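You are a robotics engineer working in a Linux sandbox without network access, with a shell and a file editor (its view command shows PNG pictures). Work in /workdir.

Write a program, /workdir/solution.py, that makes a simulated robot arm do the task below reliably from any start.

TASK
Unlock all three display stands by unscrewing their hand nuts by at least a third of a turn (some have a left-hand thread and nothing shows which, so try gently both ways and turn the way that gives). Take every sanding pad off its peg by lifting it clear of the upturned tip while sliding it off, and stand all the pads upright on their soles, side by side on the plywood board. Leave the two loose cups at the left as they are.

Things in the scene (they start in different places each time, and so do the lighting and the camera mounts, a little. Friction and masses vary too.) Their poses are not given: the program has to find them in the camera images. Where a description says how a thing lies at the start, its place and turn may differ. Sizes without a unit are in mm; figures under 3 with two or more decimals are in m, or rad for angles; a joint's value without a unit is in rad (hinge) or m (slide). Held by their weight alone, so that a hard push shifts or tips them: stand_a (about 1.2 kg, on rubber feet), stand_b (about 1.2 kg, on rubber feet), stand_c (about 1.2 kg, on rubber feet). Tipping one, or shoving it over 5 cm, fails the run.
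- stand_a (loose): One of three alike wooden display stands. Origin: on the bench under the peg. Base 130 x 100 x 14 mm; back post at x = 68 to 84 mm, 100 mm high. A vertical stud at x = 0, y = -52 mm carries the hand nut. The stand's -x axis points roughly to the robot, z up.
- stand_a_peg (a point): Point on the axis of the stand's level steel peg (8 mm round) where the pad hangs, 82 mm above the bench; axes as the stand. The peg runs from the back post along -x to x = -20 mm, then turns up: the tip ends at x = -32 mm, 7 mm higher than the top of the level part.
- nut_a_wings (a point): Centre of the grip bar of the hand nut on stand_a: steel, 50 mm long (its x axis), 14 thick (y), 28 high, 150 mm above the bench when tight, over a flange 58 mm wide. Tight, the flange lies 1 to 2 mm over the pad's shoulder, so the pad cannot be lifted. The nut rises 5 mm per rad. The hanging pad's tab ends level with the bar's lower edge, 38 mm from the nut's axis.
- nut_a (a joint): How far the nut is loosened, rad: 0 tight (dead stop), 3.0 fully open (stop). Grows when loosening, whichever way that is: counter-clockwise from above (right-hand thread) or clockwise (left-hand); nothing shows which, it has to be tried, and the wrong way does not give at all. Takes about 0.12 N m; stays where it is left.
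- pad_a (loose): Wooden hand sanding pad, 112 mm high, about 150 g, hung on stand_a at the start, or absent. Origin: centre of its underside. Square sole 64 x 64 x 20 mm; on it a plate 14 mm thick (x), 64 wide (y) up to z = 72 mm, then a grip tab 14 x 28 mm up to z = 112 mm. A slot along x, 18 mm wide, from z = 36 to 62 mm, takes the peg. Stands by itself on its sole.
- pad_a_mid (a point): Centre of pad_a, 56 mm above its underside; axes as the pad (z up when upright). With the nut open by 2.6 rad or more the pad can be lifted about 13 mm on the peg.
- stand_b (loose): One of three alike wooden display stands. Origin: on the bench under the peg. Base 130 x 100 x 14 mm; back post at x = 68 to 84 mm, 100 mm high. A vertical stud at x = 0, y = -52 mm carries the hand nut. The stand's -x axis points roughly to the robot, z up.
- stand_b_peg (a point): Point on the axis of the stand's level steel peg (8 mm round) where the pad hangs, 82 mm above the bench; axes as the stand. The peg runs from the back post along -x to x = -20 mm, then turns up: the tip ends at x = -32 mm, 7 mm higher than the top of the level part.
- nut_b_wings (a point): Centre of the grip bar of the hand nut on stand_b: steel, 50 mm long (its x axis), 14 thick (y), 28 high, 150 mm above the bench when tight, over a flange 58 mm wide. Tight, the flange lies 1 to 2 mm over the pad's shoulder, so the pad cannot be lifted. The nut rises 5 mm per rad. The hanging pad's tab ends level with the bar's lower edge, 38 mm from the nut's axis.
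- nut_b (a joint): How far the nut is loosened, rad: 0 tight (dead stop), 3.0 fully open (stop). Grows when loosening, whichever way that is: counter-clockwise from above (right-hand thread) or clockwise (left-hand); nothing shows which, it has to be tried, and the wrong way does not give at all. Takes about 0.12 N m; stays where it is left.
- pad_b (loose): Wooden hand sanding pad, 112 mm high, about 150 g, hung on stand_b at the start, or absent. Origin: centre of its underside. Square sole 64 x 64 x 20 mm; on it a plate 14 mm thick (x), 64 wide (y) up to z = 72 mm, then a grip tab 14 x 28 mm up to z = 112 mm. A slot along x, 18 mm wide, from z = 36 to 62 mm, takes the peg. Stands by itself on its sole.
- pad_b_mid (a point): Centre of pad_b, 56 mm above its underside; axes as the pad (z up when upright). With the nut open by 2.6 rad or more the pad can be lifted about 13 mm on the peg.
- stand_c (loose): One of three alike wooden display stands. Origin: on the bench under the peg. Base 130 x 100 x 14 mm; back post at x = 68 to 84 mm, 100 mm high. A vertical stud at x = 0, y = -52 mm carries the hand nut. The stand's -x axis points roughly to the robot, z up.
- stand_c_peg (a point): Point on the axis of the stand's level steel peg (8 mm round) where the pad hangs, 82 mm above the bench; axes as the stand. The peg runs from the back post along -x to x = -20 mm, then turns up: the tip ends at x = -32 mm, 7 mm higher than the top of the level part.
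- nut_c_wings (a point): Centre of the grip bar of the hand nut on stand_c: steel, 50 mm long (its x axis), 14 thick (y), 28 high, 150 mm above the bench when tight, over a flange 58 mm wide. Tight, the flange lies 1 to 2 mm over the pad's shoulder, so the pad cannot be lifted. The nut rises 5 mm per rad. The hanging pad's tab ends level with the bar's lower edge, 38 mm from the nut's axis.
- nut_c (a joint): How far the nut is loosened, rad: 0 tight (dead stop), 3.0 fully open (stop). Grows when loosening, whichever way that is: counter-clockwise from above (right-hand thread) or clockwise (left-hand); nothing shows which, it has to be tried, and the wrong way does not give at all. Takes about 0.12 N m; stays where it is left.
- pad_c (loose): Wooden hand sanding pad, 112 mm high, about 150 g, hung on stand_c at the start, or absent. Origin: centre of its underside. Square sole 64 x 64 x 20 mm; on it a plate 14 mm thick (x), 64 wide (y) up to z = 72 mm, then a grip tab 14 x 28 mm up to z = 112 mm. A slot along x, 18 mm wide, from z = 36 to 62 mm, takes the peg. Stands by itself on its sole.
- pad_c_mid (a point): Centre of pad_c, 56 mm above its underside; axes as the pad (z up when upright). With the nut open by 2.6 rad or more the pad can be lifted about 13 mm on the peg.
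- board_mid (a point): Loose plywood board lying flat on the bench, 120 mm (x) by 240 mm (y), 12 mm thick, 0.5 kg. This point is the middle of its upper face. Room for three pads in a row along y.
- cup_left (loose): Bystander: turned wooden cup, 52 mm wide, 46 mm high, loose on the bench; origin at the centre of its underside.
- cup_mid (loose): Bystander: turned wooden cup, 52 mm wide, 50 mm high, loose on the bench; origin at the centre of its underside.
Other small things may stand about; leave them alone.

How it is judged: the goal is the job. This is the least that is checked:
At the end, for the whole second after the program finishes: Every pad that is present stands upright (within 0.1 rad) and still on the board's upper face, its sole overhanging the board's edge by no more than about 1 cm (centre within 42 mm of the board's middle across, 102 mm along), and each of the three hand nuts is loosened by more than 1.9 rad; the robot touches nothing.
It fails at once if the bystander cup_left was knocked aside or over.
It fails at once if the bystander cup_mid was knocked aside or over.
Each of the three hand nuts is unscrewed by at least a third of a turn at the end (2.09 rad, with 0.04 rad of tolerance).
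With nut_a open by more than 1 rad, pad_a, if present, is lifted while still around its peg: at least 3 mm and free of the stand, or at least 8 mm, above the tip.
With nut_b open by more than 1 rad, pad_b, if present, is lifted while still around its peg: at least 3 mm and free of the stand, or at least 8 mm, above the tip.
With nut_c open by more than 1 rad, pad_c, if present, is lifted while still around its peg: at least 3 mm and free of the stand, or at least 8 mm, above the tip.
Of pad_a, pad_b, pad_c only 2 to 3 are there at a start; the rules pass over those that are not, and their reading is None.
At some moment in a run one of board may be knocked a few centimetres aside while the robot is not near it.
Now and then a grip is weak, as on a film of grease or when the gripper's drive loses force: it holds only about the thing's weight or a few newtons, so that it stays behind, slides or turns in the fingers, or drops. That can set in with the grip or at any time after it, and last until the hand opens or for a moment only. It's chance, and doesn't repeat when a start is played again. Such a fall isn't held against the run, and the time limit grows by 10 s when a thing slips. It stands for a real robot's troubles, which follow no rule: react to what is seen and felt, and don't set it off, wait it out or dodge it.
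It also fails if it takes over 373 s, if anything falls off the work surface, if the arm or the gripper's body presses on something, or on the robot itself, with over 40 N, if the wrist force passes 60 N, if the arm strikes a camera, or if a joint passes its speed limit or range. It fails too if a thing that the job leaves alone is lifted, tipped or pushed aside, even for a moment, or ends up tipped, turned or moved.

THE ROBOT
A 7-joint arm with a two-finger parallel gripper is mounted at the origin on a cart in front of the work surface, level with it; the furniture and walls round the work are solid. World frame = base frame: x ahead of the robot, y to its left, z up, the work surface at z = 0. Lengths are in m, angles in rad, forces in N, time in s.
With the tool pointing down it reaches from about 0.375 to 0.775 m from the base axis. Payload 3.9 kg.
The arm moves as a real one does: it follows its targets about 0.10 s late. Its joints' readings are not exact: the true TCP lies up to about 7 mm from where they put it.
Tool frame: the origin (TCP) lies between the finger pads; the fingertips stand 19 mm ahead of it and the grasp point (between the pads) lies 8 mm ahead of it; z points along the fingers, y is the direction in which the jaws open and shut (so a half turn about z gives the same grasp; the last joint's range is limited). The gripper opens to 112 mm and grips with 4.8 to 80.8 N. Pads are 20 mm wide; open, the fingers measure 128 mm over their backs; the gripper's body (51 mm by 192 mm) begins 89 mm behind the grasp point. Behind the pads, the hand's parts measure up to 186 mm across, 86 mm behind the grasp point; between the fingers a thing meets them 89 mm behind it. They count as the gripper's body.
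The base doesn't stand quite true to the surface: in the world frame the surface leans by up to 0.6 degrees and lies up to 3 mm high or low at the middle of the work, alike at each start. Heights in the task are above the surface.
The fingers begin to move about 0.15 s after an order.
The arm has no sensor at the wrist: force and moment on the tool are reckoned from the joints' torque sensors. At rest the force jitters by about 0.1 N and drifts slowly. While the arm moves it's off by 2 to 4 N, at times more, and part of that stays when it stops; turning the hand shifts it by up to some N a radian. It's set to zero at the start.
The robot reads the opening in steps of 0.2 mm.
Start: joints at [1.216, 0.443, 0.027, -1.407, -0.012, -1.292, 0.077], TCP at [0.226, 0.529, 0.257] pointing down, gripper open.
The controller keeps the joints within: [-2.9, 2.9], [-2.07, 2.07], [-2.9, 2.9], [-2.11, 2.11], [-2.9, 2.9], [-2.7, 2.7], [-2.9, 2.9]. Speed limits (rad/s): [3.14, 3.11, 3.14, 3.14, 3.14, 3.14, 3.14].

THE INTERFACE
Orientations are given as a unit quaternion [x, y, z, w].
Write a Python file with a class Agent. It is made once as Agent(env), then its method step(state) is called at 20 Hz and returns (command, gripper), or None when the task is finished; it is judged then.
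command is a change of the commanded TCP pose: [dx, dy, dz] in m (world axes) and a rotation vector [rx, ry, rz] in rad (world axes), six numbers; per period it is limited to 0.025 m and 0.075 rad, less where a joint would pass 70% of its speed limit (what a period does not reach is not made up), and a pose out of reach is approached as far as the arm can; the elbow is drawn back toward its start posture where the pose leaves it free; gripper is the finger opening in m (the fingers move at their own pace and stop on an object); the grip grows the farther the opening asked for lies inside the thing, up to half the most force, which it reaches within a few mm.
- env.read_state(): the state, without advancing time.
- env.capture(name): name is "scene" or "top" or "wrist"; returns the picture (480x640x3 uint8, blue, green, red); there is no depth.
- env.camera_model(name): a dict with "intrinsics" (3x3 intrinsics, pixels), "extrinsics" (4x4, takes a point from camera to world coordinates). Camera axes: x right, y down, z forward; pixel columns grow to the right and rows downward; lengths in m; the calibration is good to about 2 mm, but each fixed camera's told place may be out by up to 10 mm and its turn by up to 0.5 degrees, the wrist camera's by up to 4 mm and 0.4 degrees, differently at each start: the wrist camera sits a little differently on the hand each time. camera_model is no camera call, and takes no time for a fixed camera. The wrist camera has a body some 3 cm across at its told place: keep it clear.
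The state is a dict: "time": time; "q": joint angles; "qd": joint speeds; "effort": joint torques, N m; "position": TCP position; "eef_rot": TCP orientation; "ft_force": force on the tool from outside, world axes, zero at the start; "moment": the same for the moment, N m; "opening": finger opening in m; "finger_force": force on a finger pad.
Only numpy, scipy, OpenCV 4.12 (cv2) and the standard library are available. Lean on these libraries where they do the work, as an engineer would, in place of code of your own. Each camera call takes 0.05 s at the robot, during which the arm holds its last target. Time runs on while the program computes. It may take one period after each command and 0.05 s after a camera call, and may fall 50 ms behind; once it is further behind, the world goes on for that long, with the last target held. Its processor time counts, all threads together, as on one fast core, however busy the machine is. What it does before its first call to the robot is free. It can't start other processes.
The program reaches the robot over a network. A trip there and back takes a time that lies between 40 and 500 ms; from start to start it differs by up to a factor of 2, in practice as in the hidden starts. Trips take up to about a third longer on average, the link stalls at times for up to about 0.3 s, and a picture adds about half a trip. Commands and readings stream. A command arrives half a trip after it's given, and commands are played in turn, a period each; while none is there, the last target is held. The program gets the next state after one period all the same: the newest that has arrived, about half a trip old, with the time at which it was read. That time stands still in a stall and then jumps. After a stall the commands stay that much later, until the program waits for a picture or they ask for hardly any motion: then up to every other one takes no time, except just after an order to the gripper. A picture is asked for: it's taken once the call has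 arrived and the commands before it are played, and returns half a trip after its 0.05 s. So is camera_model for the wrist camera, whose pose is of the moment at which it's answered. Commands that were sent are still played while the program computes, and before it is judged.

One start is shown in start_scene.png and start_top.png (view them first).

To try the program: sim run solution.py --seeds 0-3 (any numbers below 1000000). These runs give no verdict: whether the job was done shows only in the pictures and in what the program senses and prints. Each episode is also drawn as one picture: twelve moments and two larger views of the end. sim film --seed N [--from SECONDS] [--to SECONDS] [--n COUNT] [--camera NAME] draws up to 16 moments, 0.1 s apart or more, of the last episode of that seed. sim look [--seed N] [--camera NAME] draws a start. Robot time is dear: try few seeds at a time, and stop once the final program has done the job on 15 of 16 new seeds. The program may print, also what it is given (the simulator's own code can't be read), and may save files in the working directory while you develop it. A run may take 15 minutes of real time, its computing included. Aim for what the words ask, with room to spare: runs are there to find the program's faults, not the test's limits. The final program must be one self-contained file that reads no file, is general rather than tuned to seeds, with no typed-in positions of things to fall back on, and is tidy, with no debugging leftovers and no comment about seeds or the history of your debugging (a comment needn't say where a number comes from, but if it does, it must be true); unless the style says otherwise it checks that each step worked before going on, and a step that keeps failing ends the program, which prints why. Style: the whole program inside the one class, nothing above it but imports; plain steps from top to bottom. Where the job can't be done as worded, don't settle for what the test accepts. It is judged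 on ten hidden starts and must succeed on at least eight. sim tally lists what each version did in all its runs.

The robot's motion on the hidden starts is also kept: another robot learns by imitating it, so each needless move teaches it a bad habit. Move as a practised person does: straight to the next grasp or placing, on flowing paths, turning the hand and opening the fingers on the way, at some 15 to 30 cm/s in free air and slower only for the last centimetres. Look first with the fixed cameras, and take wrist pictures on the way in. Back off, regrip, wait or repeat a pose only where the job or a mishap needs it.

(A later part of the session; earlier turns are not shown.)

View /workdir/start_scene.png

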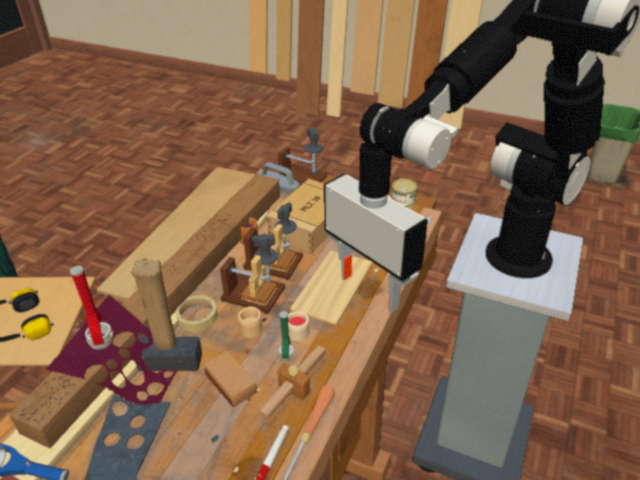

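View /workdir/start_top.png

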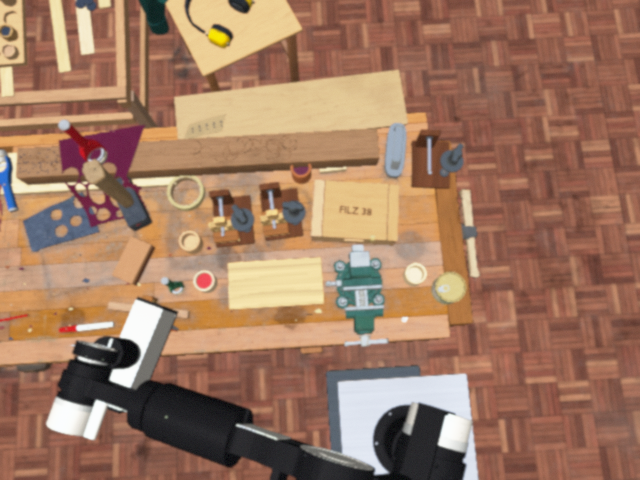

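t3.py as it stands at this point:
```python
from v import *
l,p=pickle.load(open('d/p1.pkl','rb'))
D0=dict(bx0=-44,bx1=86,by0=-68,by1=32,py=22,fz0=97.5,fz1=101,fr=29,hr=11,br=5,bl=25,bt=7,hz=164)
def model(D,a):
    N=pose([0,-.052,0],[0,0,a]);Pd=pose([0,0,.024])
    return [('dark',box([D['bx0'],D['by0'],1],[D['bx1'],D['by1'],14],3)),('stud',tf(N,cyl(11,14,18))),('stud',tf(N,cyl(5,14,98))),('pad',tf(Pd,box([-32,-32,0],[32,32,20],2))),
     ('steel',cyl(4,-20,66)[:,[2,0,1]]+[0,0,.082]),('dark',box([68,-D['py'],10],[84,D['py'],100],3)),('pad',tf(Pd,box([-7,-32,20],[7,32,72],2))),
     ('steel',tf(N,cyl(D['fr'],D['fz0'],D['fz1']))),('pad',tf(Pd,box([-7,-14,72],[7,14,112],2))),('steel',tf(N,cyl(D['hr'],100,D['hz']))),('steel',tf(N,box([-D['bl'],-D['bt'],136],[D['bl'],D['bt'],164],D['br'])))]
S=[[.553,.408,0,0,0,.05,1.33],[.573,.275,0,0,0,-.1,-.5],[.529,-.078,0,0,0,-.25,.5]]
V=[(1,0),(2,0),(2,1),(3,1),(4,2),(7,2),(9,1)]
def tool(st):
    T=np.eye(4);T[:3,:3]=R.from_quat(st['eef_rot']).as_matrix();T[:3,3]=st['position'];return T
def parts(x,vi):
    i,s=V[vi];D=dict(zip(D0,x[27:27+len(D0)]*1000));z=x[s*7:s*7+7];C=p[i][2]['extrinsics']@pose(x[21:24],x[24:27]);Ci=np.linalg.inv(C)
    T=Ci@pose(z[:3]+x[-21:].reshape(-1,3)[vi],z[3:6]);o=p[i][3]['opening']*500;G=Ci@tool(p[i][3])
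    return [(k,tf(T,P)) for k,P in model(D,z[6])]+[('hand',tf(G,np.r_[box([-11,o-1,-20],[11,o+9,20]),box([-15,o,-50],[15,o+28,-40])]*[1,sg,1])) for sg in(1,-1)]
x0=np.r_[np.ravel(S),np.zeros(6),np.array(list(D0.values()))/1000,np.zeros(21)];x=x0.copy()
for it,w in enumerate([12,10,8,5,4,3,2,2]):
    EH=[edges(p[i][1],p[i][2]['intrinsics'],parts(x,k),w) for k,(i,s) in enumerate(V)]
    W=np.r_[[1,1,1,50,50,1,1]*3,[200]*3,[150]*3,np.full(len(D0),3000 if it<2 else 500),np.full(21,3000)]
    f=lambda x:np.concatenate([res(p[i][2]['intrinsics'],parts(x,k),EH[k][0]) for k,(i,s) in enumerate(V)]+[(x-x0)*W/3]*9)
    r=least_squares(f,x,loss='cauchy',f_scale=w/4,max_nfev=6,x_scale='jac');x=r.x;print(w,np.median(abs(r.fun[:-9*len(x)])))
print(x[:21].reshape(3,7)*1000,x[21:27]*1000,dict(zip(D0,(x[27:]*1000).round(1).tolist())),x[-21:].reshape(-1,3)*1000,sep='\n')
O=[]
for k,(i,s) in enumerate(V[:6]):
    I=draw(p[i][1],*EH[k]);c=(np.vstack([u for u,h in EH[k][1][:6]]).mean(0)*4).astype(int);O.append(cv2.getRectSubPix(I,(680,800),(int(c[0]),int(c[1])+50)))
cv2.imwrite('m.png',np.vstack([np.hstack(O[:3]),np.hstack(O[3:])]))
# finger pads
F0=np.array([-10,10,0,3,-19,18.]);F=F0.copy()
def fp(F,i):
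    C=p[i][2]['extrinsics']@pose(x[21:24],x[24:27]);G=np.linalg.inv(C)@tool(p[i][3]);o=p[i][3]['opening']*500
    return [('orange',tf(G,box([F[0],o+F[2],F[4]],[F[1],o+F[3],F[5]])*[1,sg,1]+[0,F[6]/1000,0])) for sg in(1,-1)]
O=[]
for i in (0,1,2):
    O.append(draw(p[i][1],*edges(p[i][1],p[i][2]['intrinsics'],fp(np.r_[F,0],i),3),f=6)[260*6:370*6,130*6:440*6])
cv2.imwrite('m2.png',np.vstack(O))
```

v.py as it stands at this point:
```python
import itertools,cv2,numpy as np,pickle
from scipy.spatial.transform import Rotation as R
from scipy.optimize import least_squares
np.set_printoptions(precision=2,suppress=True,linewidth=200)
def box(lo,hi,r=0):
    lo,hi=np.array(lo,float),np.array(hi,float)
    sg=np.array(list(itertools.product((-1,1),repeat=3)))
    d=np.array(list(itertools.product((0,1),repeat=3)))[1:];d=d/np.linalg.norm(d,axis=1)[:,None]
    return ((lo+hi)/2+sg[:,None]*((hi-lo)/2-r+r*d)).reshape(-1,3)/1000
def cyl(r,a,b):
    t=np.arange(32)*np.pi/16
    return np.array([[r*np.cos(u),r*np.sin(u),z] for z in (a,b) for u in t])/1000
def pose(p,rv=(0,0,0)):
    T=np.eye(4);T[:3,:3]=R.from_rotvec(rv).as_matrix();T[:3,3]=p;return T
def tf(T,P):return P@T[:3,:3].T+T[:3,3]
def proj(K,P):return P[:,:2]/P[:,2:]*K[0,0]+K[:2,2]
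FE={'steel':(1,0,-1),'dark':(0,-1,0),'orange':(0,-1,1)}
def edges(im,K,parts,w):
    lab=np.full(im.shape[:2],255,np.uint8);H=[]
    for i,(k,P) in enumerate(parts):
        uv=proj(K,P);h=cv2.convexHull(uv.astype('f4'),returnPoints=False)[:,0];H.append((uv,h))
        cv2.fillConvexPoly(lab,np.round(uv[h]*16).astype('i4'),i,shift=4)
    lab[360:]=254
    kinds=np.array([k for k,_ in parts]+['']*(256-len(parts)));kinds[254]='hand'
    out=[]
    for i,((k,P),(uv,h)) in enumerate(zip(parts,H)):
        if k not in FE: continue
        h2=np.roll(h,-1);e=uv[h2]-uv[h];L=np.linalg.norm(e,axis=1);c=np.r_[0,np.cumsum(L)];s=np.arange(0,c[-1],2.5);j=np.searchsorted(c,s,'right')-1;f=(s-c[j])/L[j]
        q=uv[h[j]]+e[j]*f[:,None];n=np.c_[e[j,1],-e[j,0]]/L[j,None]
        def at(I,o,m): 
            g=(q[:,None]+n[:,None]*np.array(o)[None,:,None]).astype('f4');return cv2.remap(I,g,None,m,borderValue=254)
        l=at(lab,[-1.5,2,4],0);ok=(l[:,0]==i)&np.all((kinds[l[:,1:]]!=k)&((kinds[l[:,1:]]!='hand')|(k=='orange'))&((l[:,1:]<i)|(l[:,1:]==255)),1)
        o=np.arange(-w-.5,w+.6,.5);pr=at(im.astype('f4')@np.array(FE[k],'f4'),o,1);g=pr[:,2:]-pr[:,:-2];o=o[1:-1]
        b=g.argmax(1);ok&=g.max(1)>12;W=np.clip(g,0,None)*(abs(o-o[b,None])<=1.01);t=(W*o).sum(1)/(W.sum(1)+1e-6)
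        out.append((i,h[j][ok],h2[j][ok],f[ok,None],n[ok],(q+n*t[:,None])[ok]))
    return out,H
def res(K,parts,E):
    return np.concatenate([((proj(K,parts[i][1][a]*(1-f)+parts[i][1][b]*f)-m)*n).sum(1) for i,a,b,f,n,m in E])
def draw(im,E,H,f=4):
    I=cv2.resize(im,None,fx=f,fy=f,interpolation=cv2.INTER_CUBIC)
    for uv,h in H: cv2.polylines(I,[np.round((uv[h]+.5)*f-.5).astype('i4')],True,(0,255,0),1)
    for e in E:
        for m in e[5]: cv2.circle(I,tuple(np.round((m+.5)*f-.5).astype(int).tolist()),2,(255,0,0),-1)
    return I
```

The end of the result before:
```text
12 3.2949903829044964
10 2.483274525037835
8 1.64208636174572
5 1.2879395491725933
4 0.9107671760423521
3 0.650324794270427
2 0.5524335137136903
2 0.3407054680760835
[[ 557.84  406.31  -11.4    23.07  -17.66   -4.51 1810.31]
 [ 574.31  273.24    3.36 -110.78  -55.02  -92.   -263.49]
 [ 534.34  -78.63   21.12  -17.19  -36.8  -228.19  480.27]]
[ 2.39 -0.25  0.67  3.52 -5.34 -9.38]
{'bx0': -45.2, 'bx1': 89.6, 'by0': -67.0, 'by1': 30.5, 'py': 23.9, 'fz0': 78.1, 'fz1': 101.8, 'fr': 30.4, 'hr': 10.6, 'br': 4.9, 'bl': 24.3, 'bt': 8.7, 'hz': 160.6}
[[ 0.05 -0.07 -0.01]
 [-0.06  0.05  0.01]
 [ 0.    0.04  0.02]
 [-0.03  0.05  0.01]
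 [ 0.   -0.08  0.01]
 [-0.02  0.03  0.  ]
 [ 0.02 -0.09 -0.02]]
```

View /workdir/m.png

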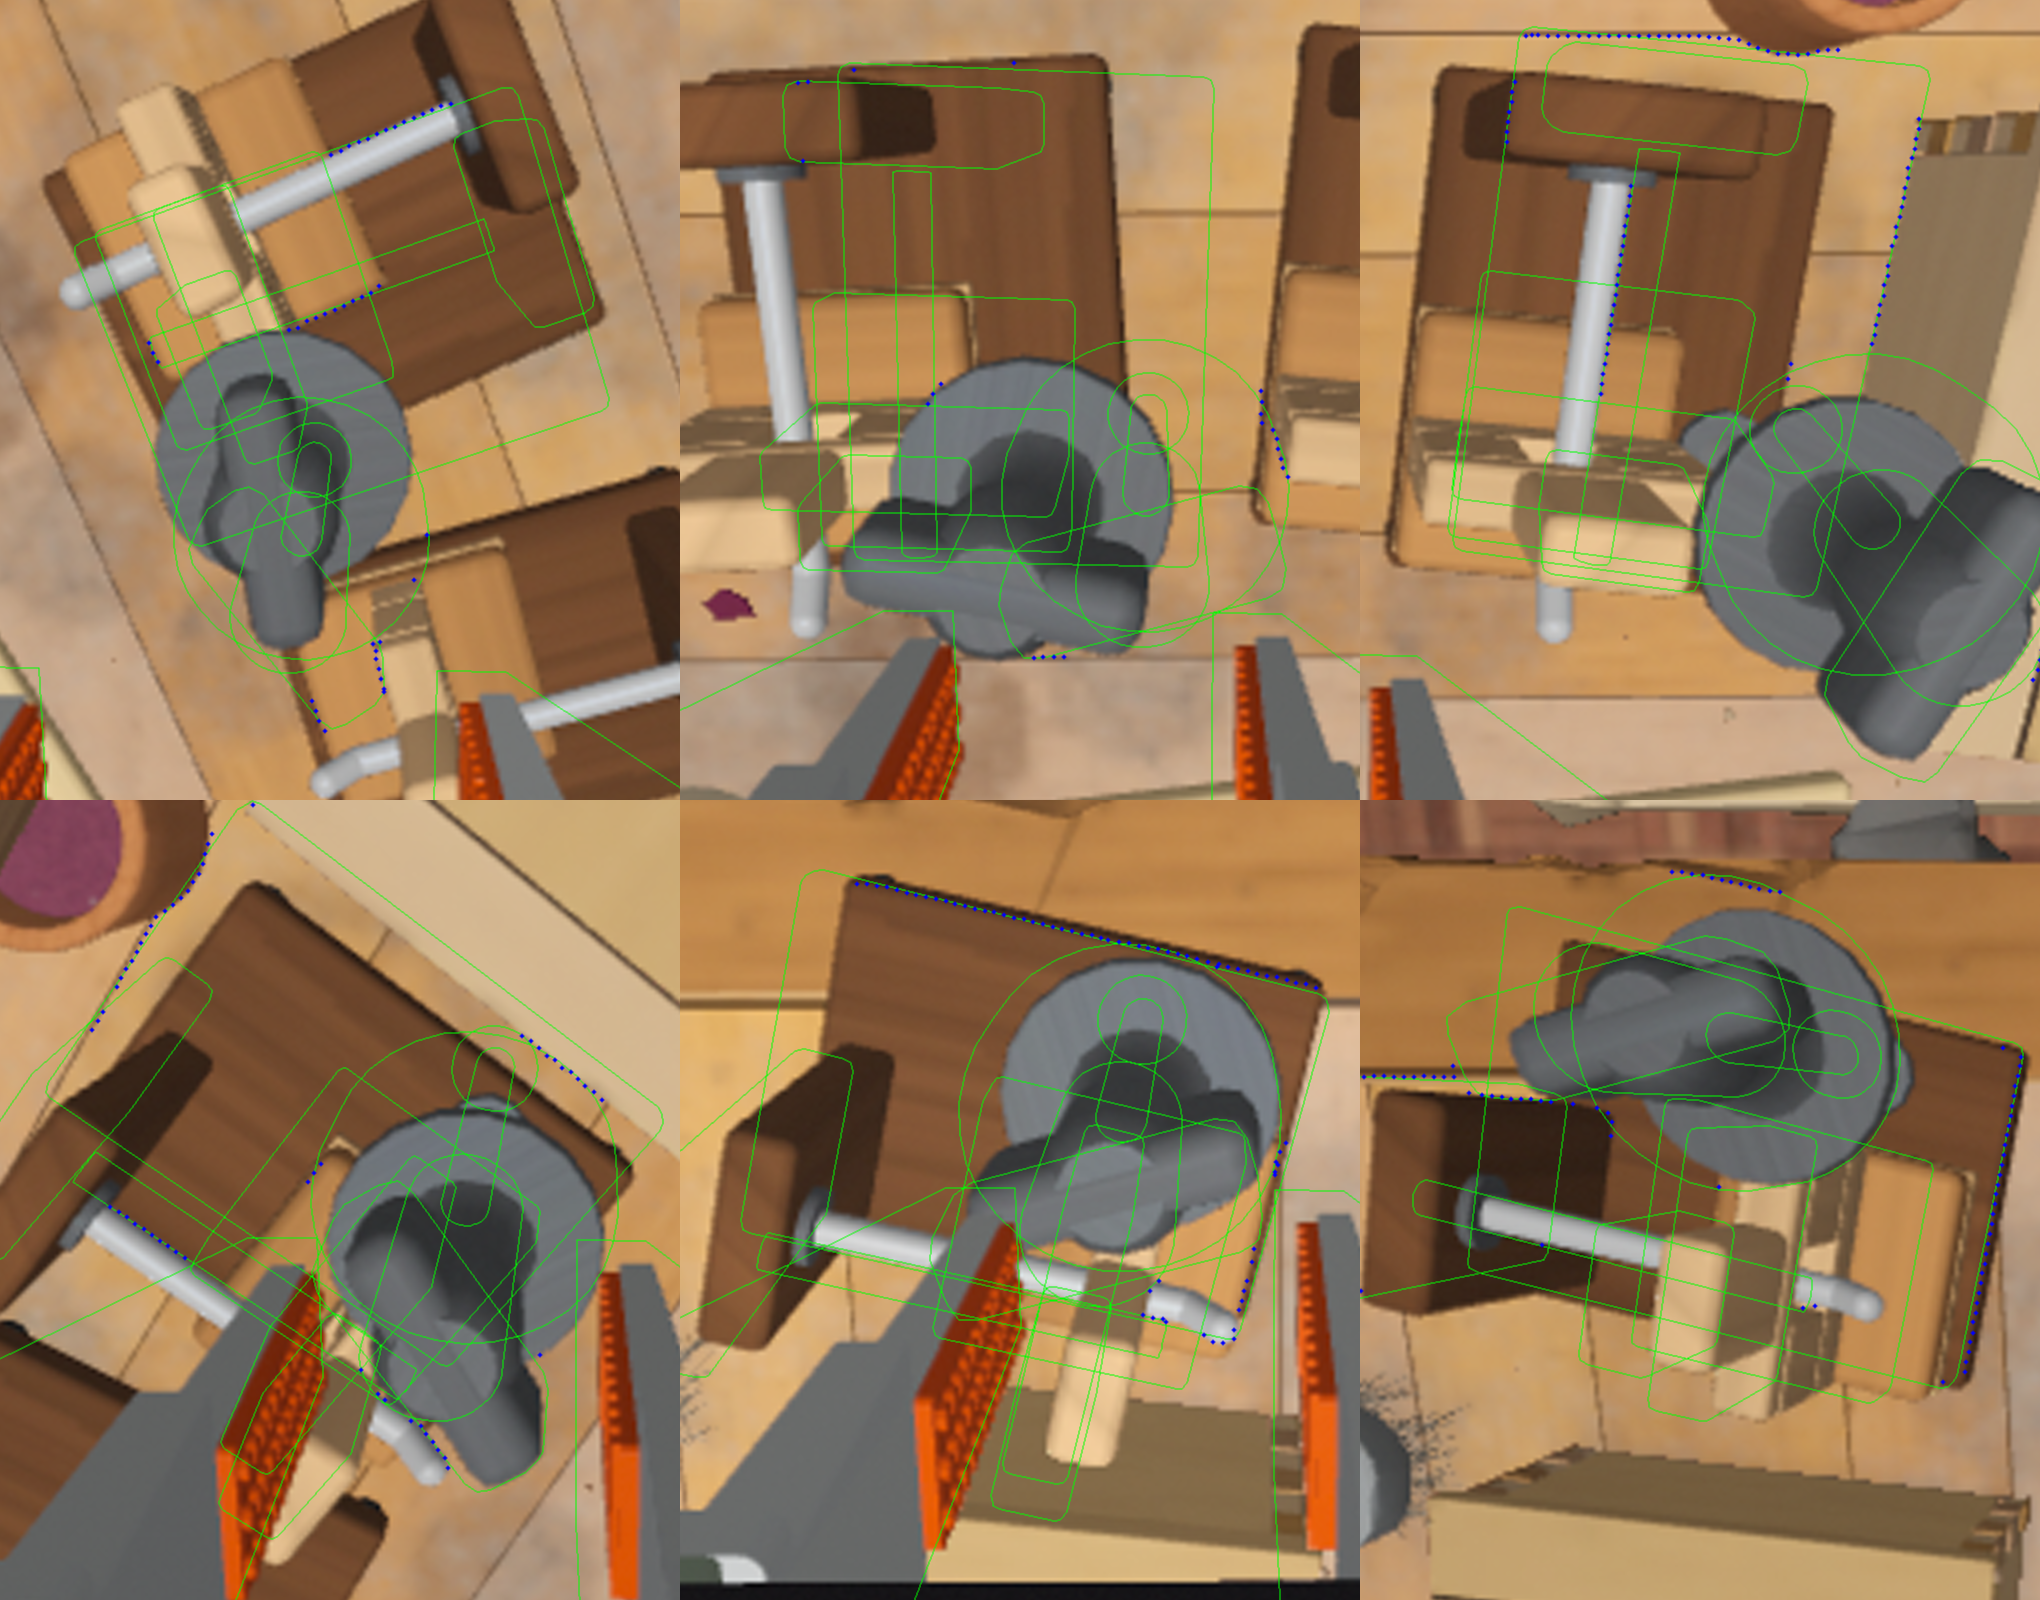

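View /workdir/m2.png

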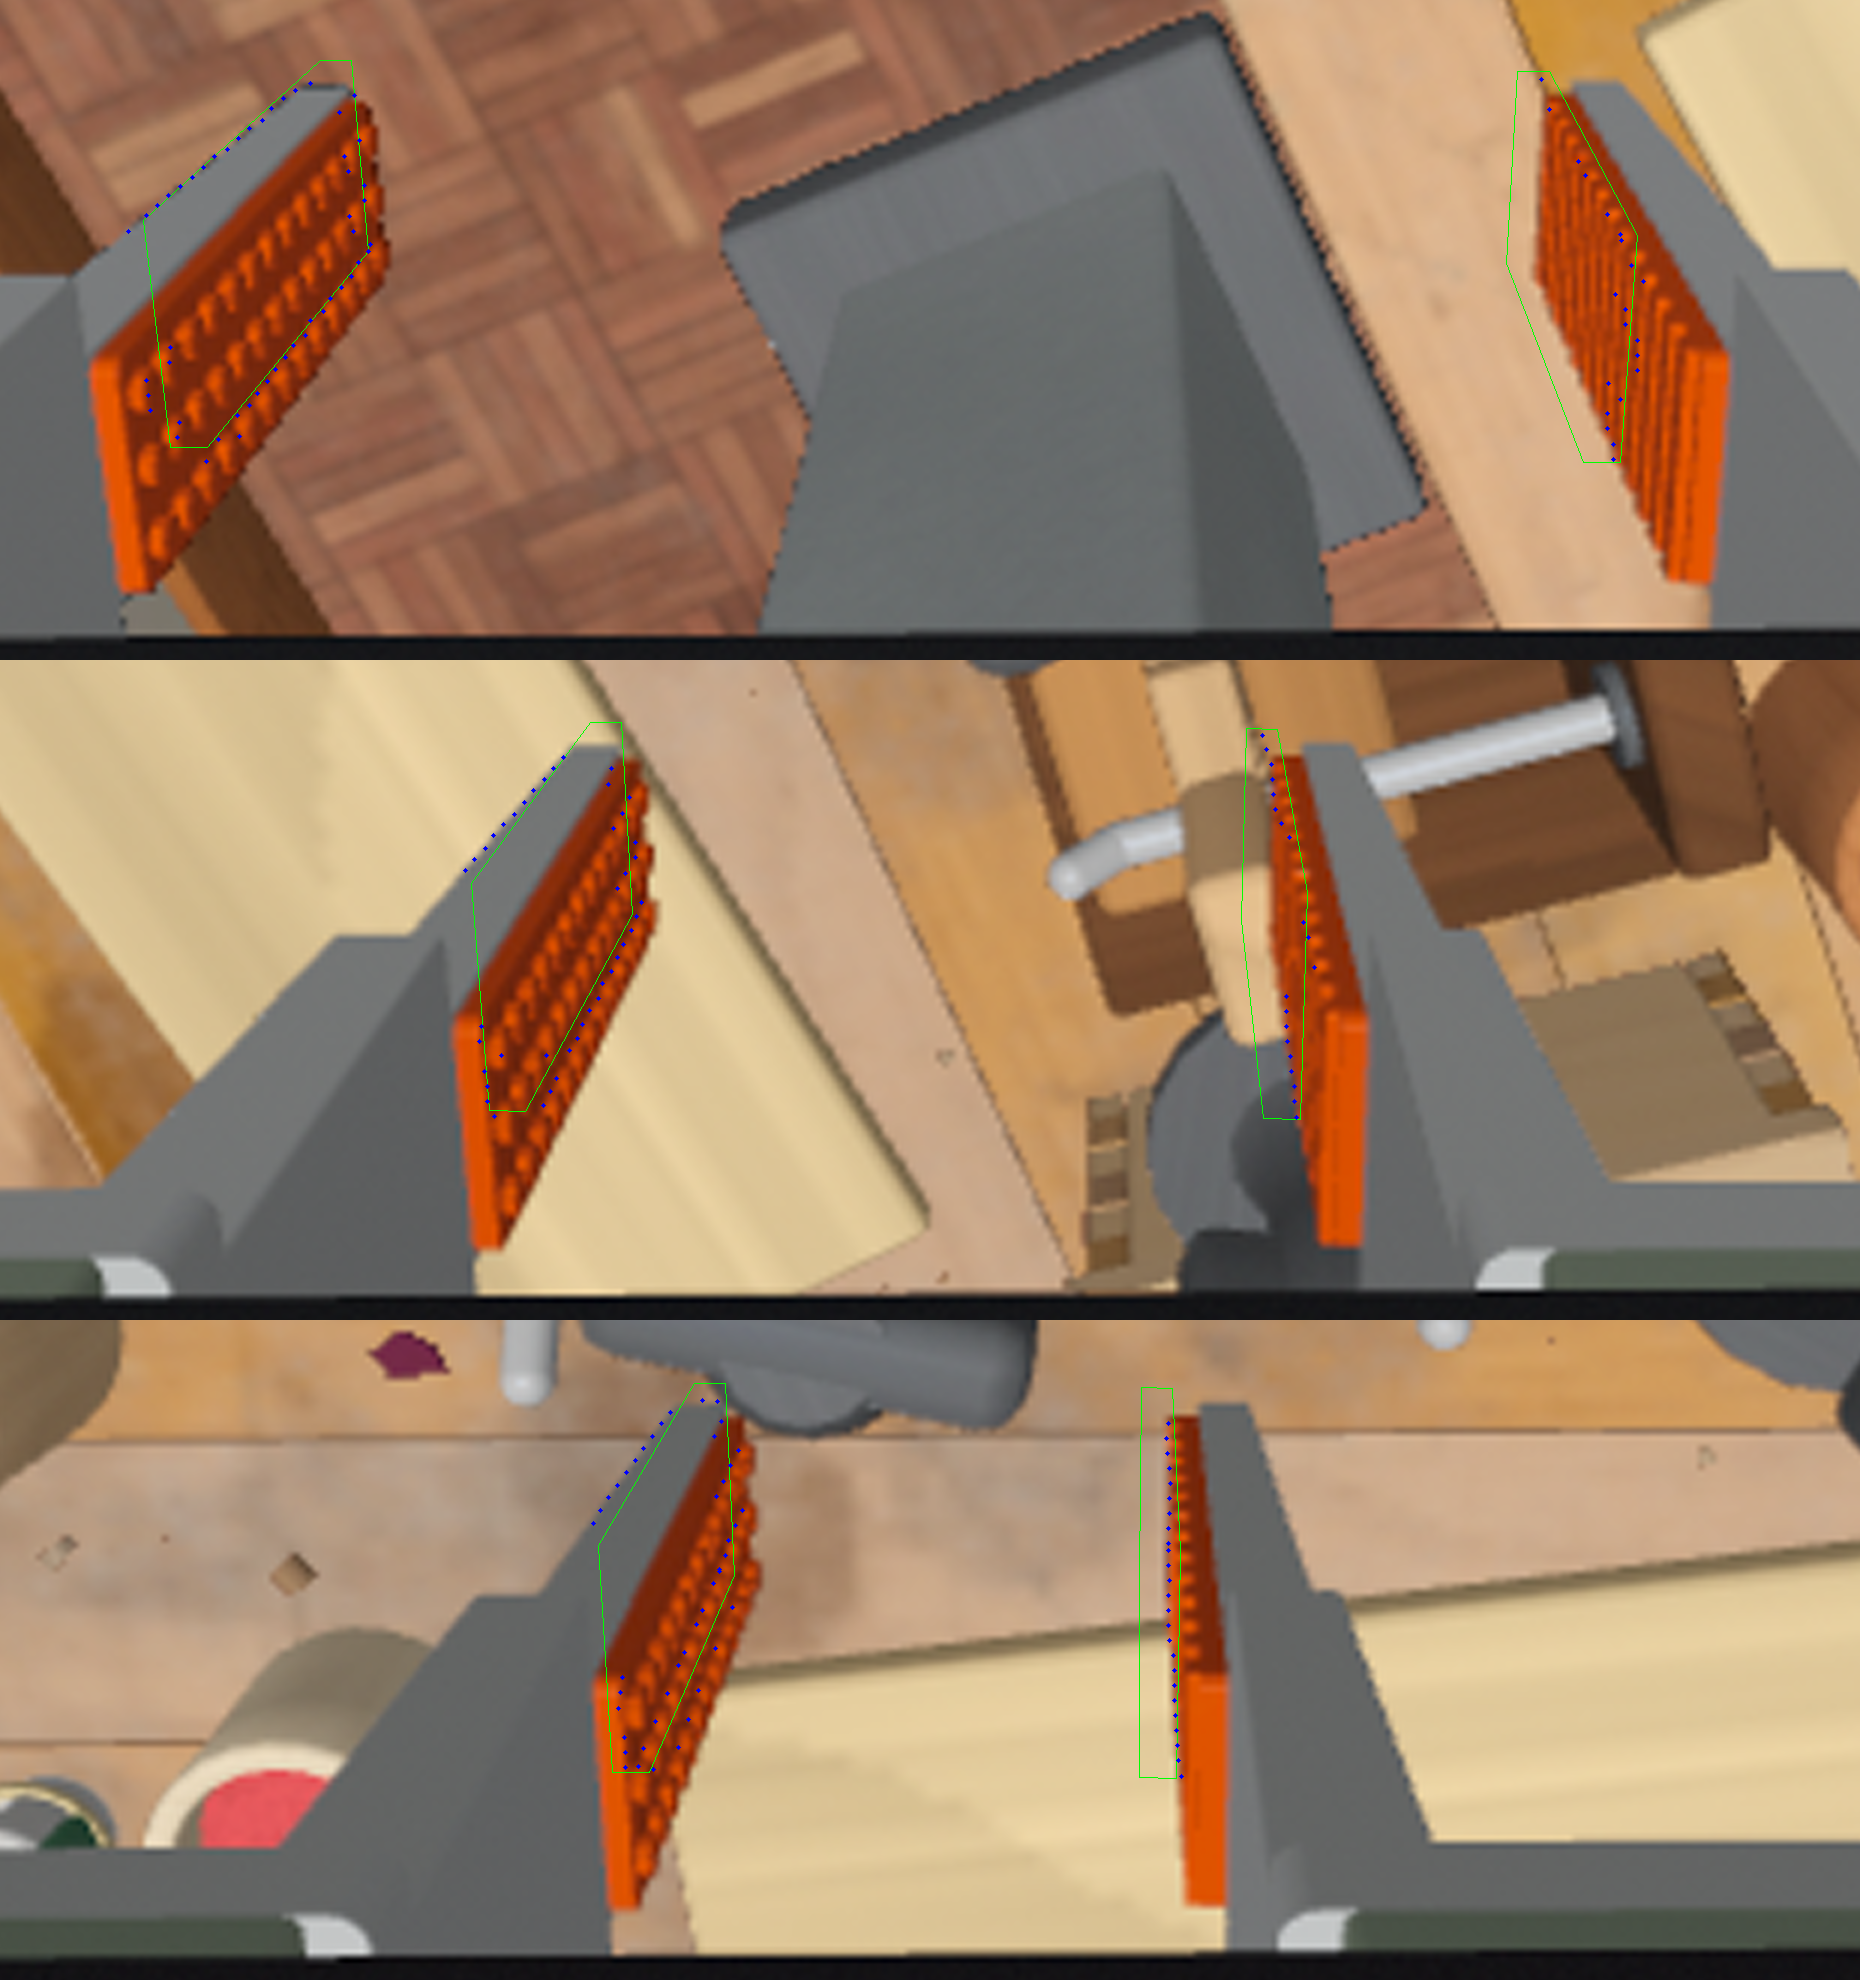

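```bash
cd /workdir; sed -i "s/g=pr\[:,2:\]-pr\[:,:-2\]/g=pr[:,:-2]-pr[:,2:]/; s/'orange':(0,-1,1)/'orange':(0,-2,1)/" v.py
python3 - <<'E'
s=open('t3.py').read()
s=s.replace("hz=164)","hz=164,fw=10,f0=0,f1=3,fz=-36)").replace("[.553,.408,","[.553,.415,").replace("[.573,.275,","[.570,.282,").replace("[.529,-.078","[.527,-.070")
s=s.replace("x0=np.r_[np.ravel","""def fp(x,i):
    D=dict(zip(D0,x[27:27+len(D0)]*1000));C=p[i][2]['extrinsics']@pose(x[21:24],x[24:27]);G=np.linalg.inv(C)@tool(p[i][3]);o=p[i][3]['opening']*500
    return [('orange',tf(G,box([-D['fw'],o+D['f0'],D['fz']],[D['fw'],o+D['f1'],18.5])*[1,sg,1])) for sg in(1,-1)]
K=p[0][2]['intrinsics']
x0=np.r_[np.ravel""")
s=s.replace("    W=np.r_","    FEH=[edges(p[i][1],K,fp(x,i),w) for i in range(3)]\n    W=np.r_").replace("+[(x-x0)*W/3]*9","+[res(K,fp(x,i),FEH[i][0]) for i in range(3)]+[(x-x0)*W/3]*9")
s=s[:s.index("# finger pads")]+"cv2.imwrite('m2.png',np.vstack([draw(p[i][1],*FEH[i],f=4)[260*4:370*4,130*4:440*4] for i in range(3)]))"
s=s.replace("[12,10,8,5,4,3,2,2]","[12,10,8,5,4,3,2,2,2,2]")
open('t3.py','w').write(s)
E
python3 t3.py
```

View /workdir/m.png

View /workdir/m2.png

```text
12 1.4731501896638537
10 0.5236825730968897
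8 0.31350484522691974
5 0.15675482102824778
4 0.13558563401574236
3 0.12679430959514787
2 0.12165316490458497
2 0.12165316490458497
2 0.12165316490458497
2 0.12165316490458497
[[ 557.61  426.76   -0.3     3.6     1.96   52.86 1296.11]
 [ 565.79  291.49   -0.59    3.99    2.75  -93.06 -403.85]
 [ 530.07  -76.12   -2.1    13.72    4.06 -223.02  498.2 ]]
[-2.79 -2.99  1.63  0.38  8.53 -1.09]
{'bx0': -40.1, 'bx1': 90.0, 'by0': -68.0, 'by1': 32.0, 'py': 24.9, 'fz0': 98.6, 'fz1': 103.5, 'fr': 28.7, 'hr': 13.3, 'br': 5.0, 'bl': 24.9, 'bt': 6.9, 'hz': 156.3, 'fw': 9.1, 'f0': 0.1, 'f1': 2.9, 'fz': -33.5}
[[ 0.04  2.11  0.36]
 [-0.06  0.88 -0.37]
 [ 0.05  0.02 -0.85]
 [-0.33  1.61  0.15]
 [ 0.07 -0.18  0.02]
 [-0.06  1.2  -0.03]
 [ 0.23 -0.5   0.23]]
```

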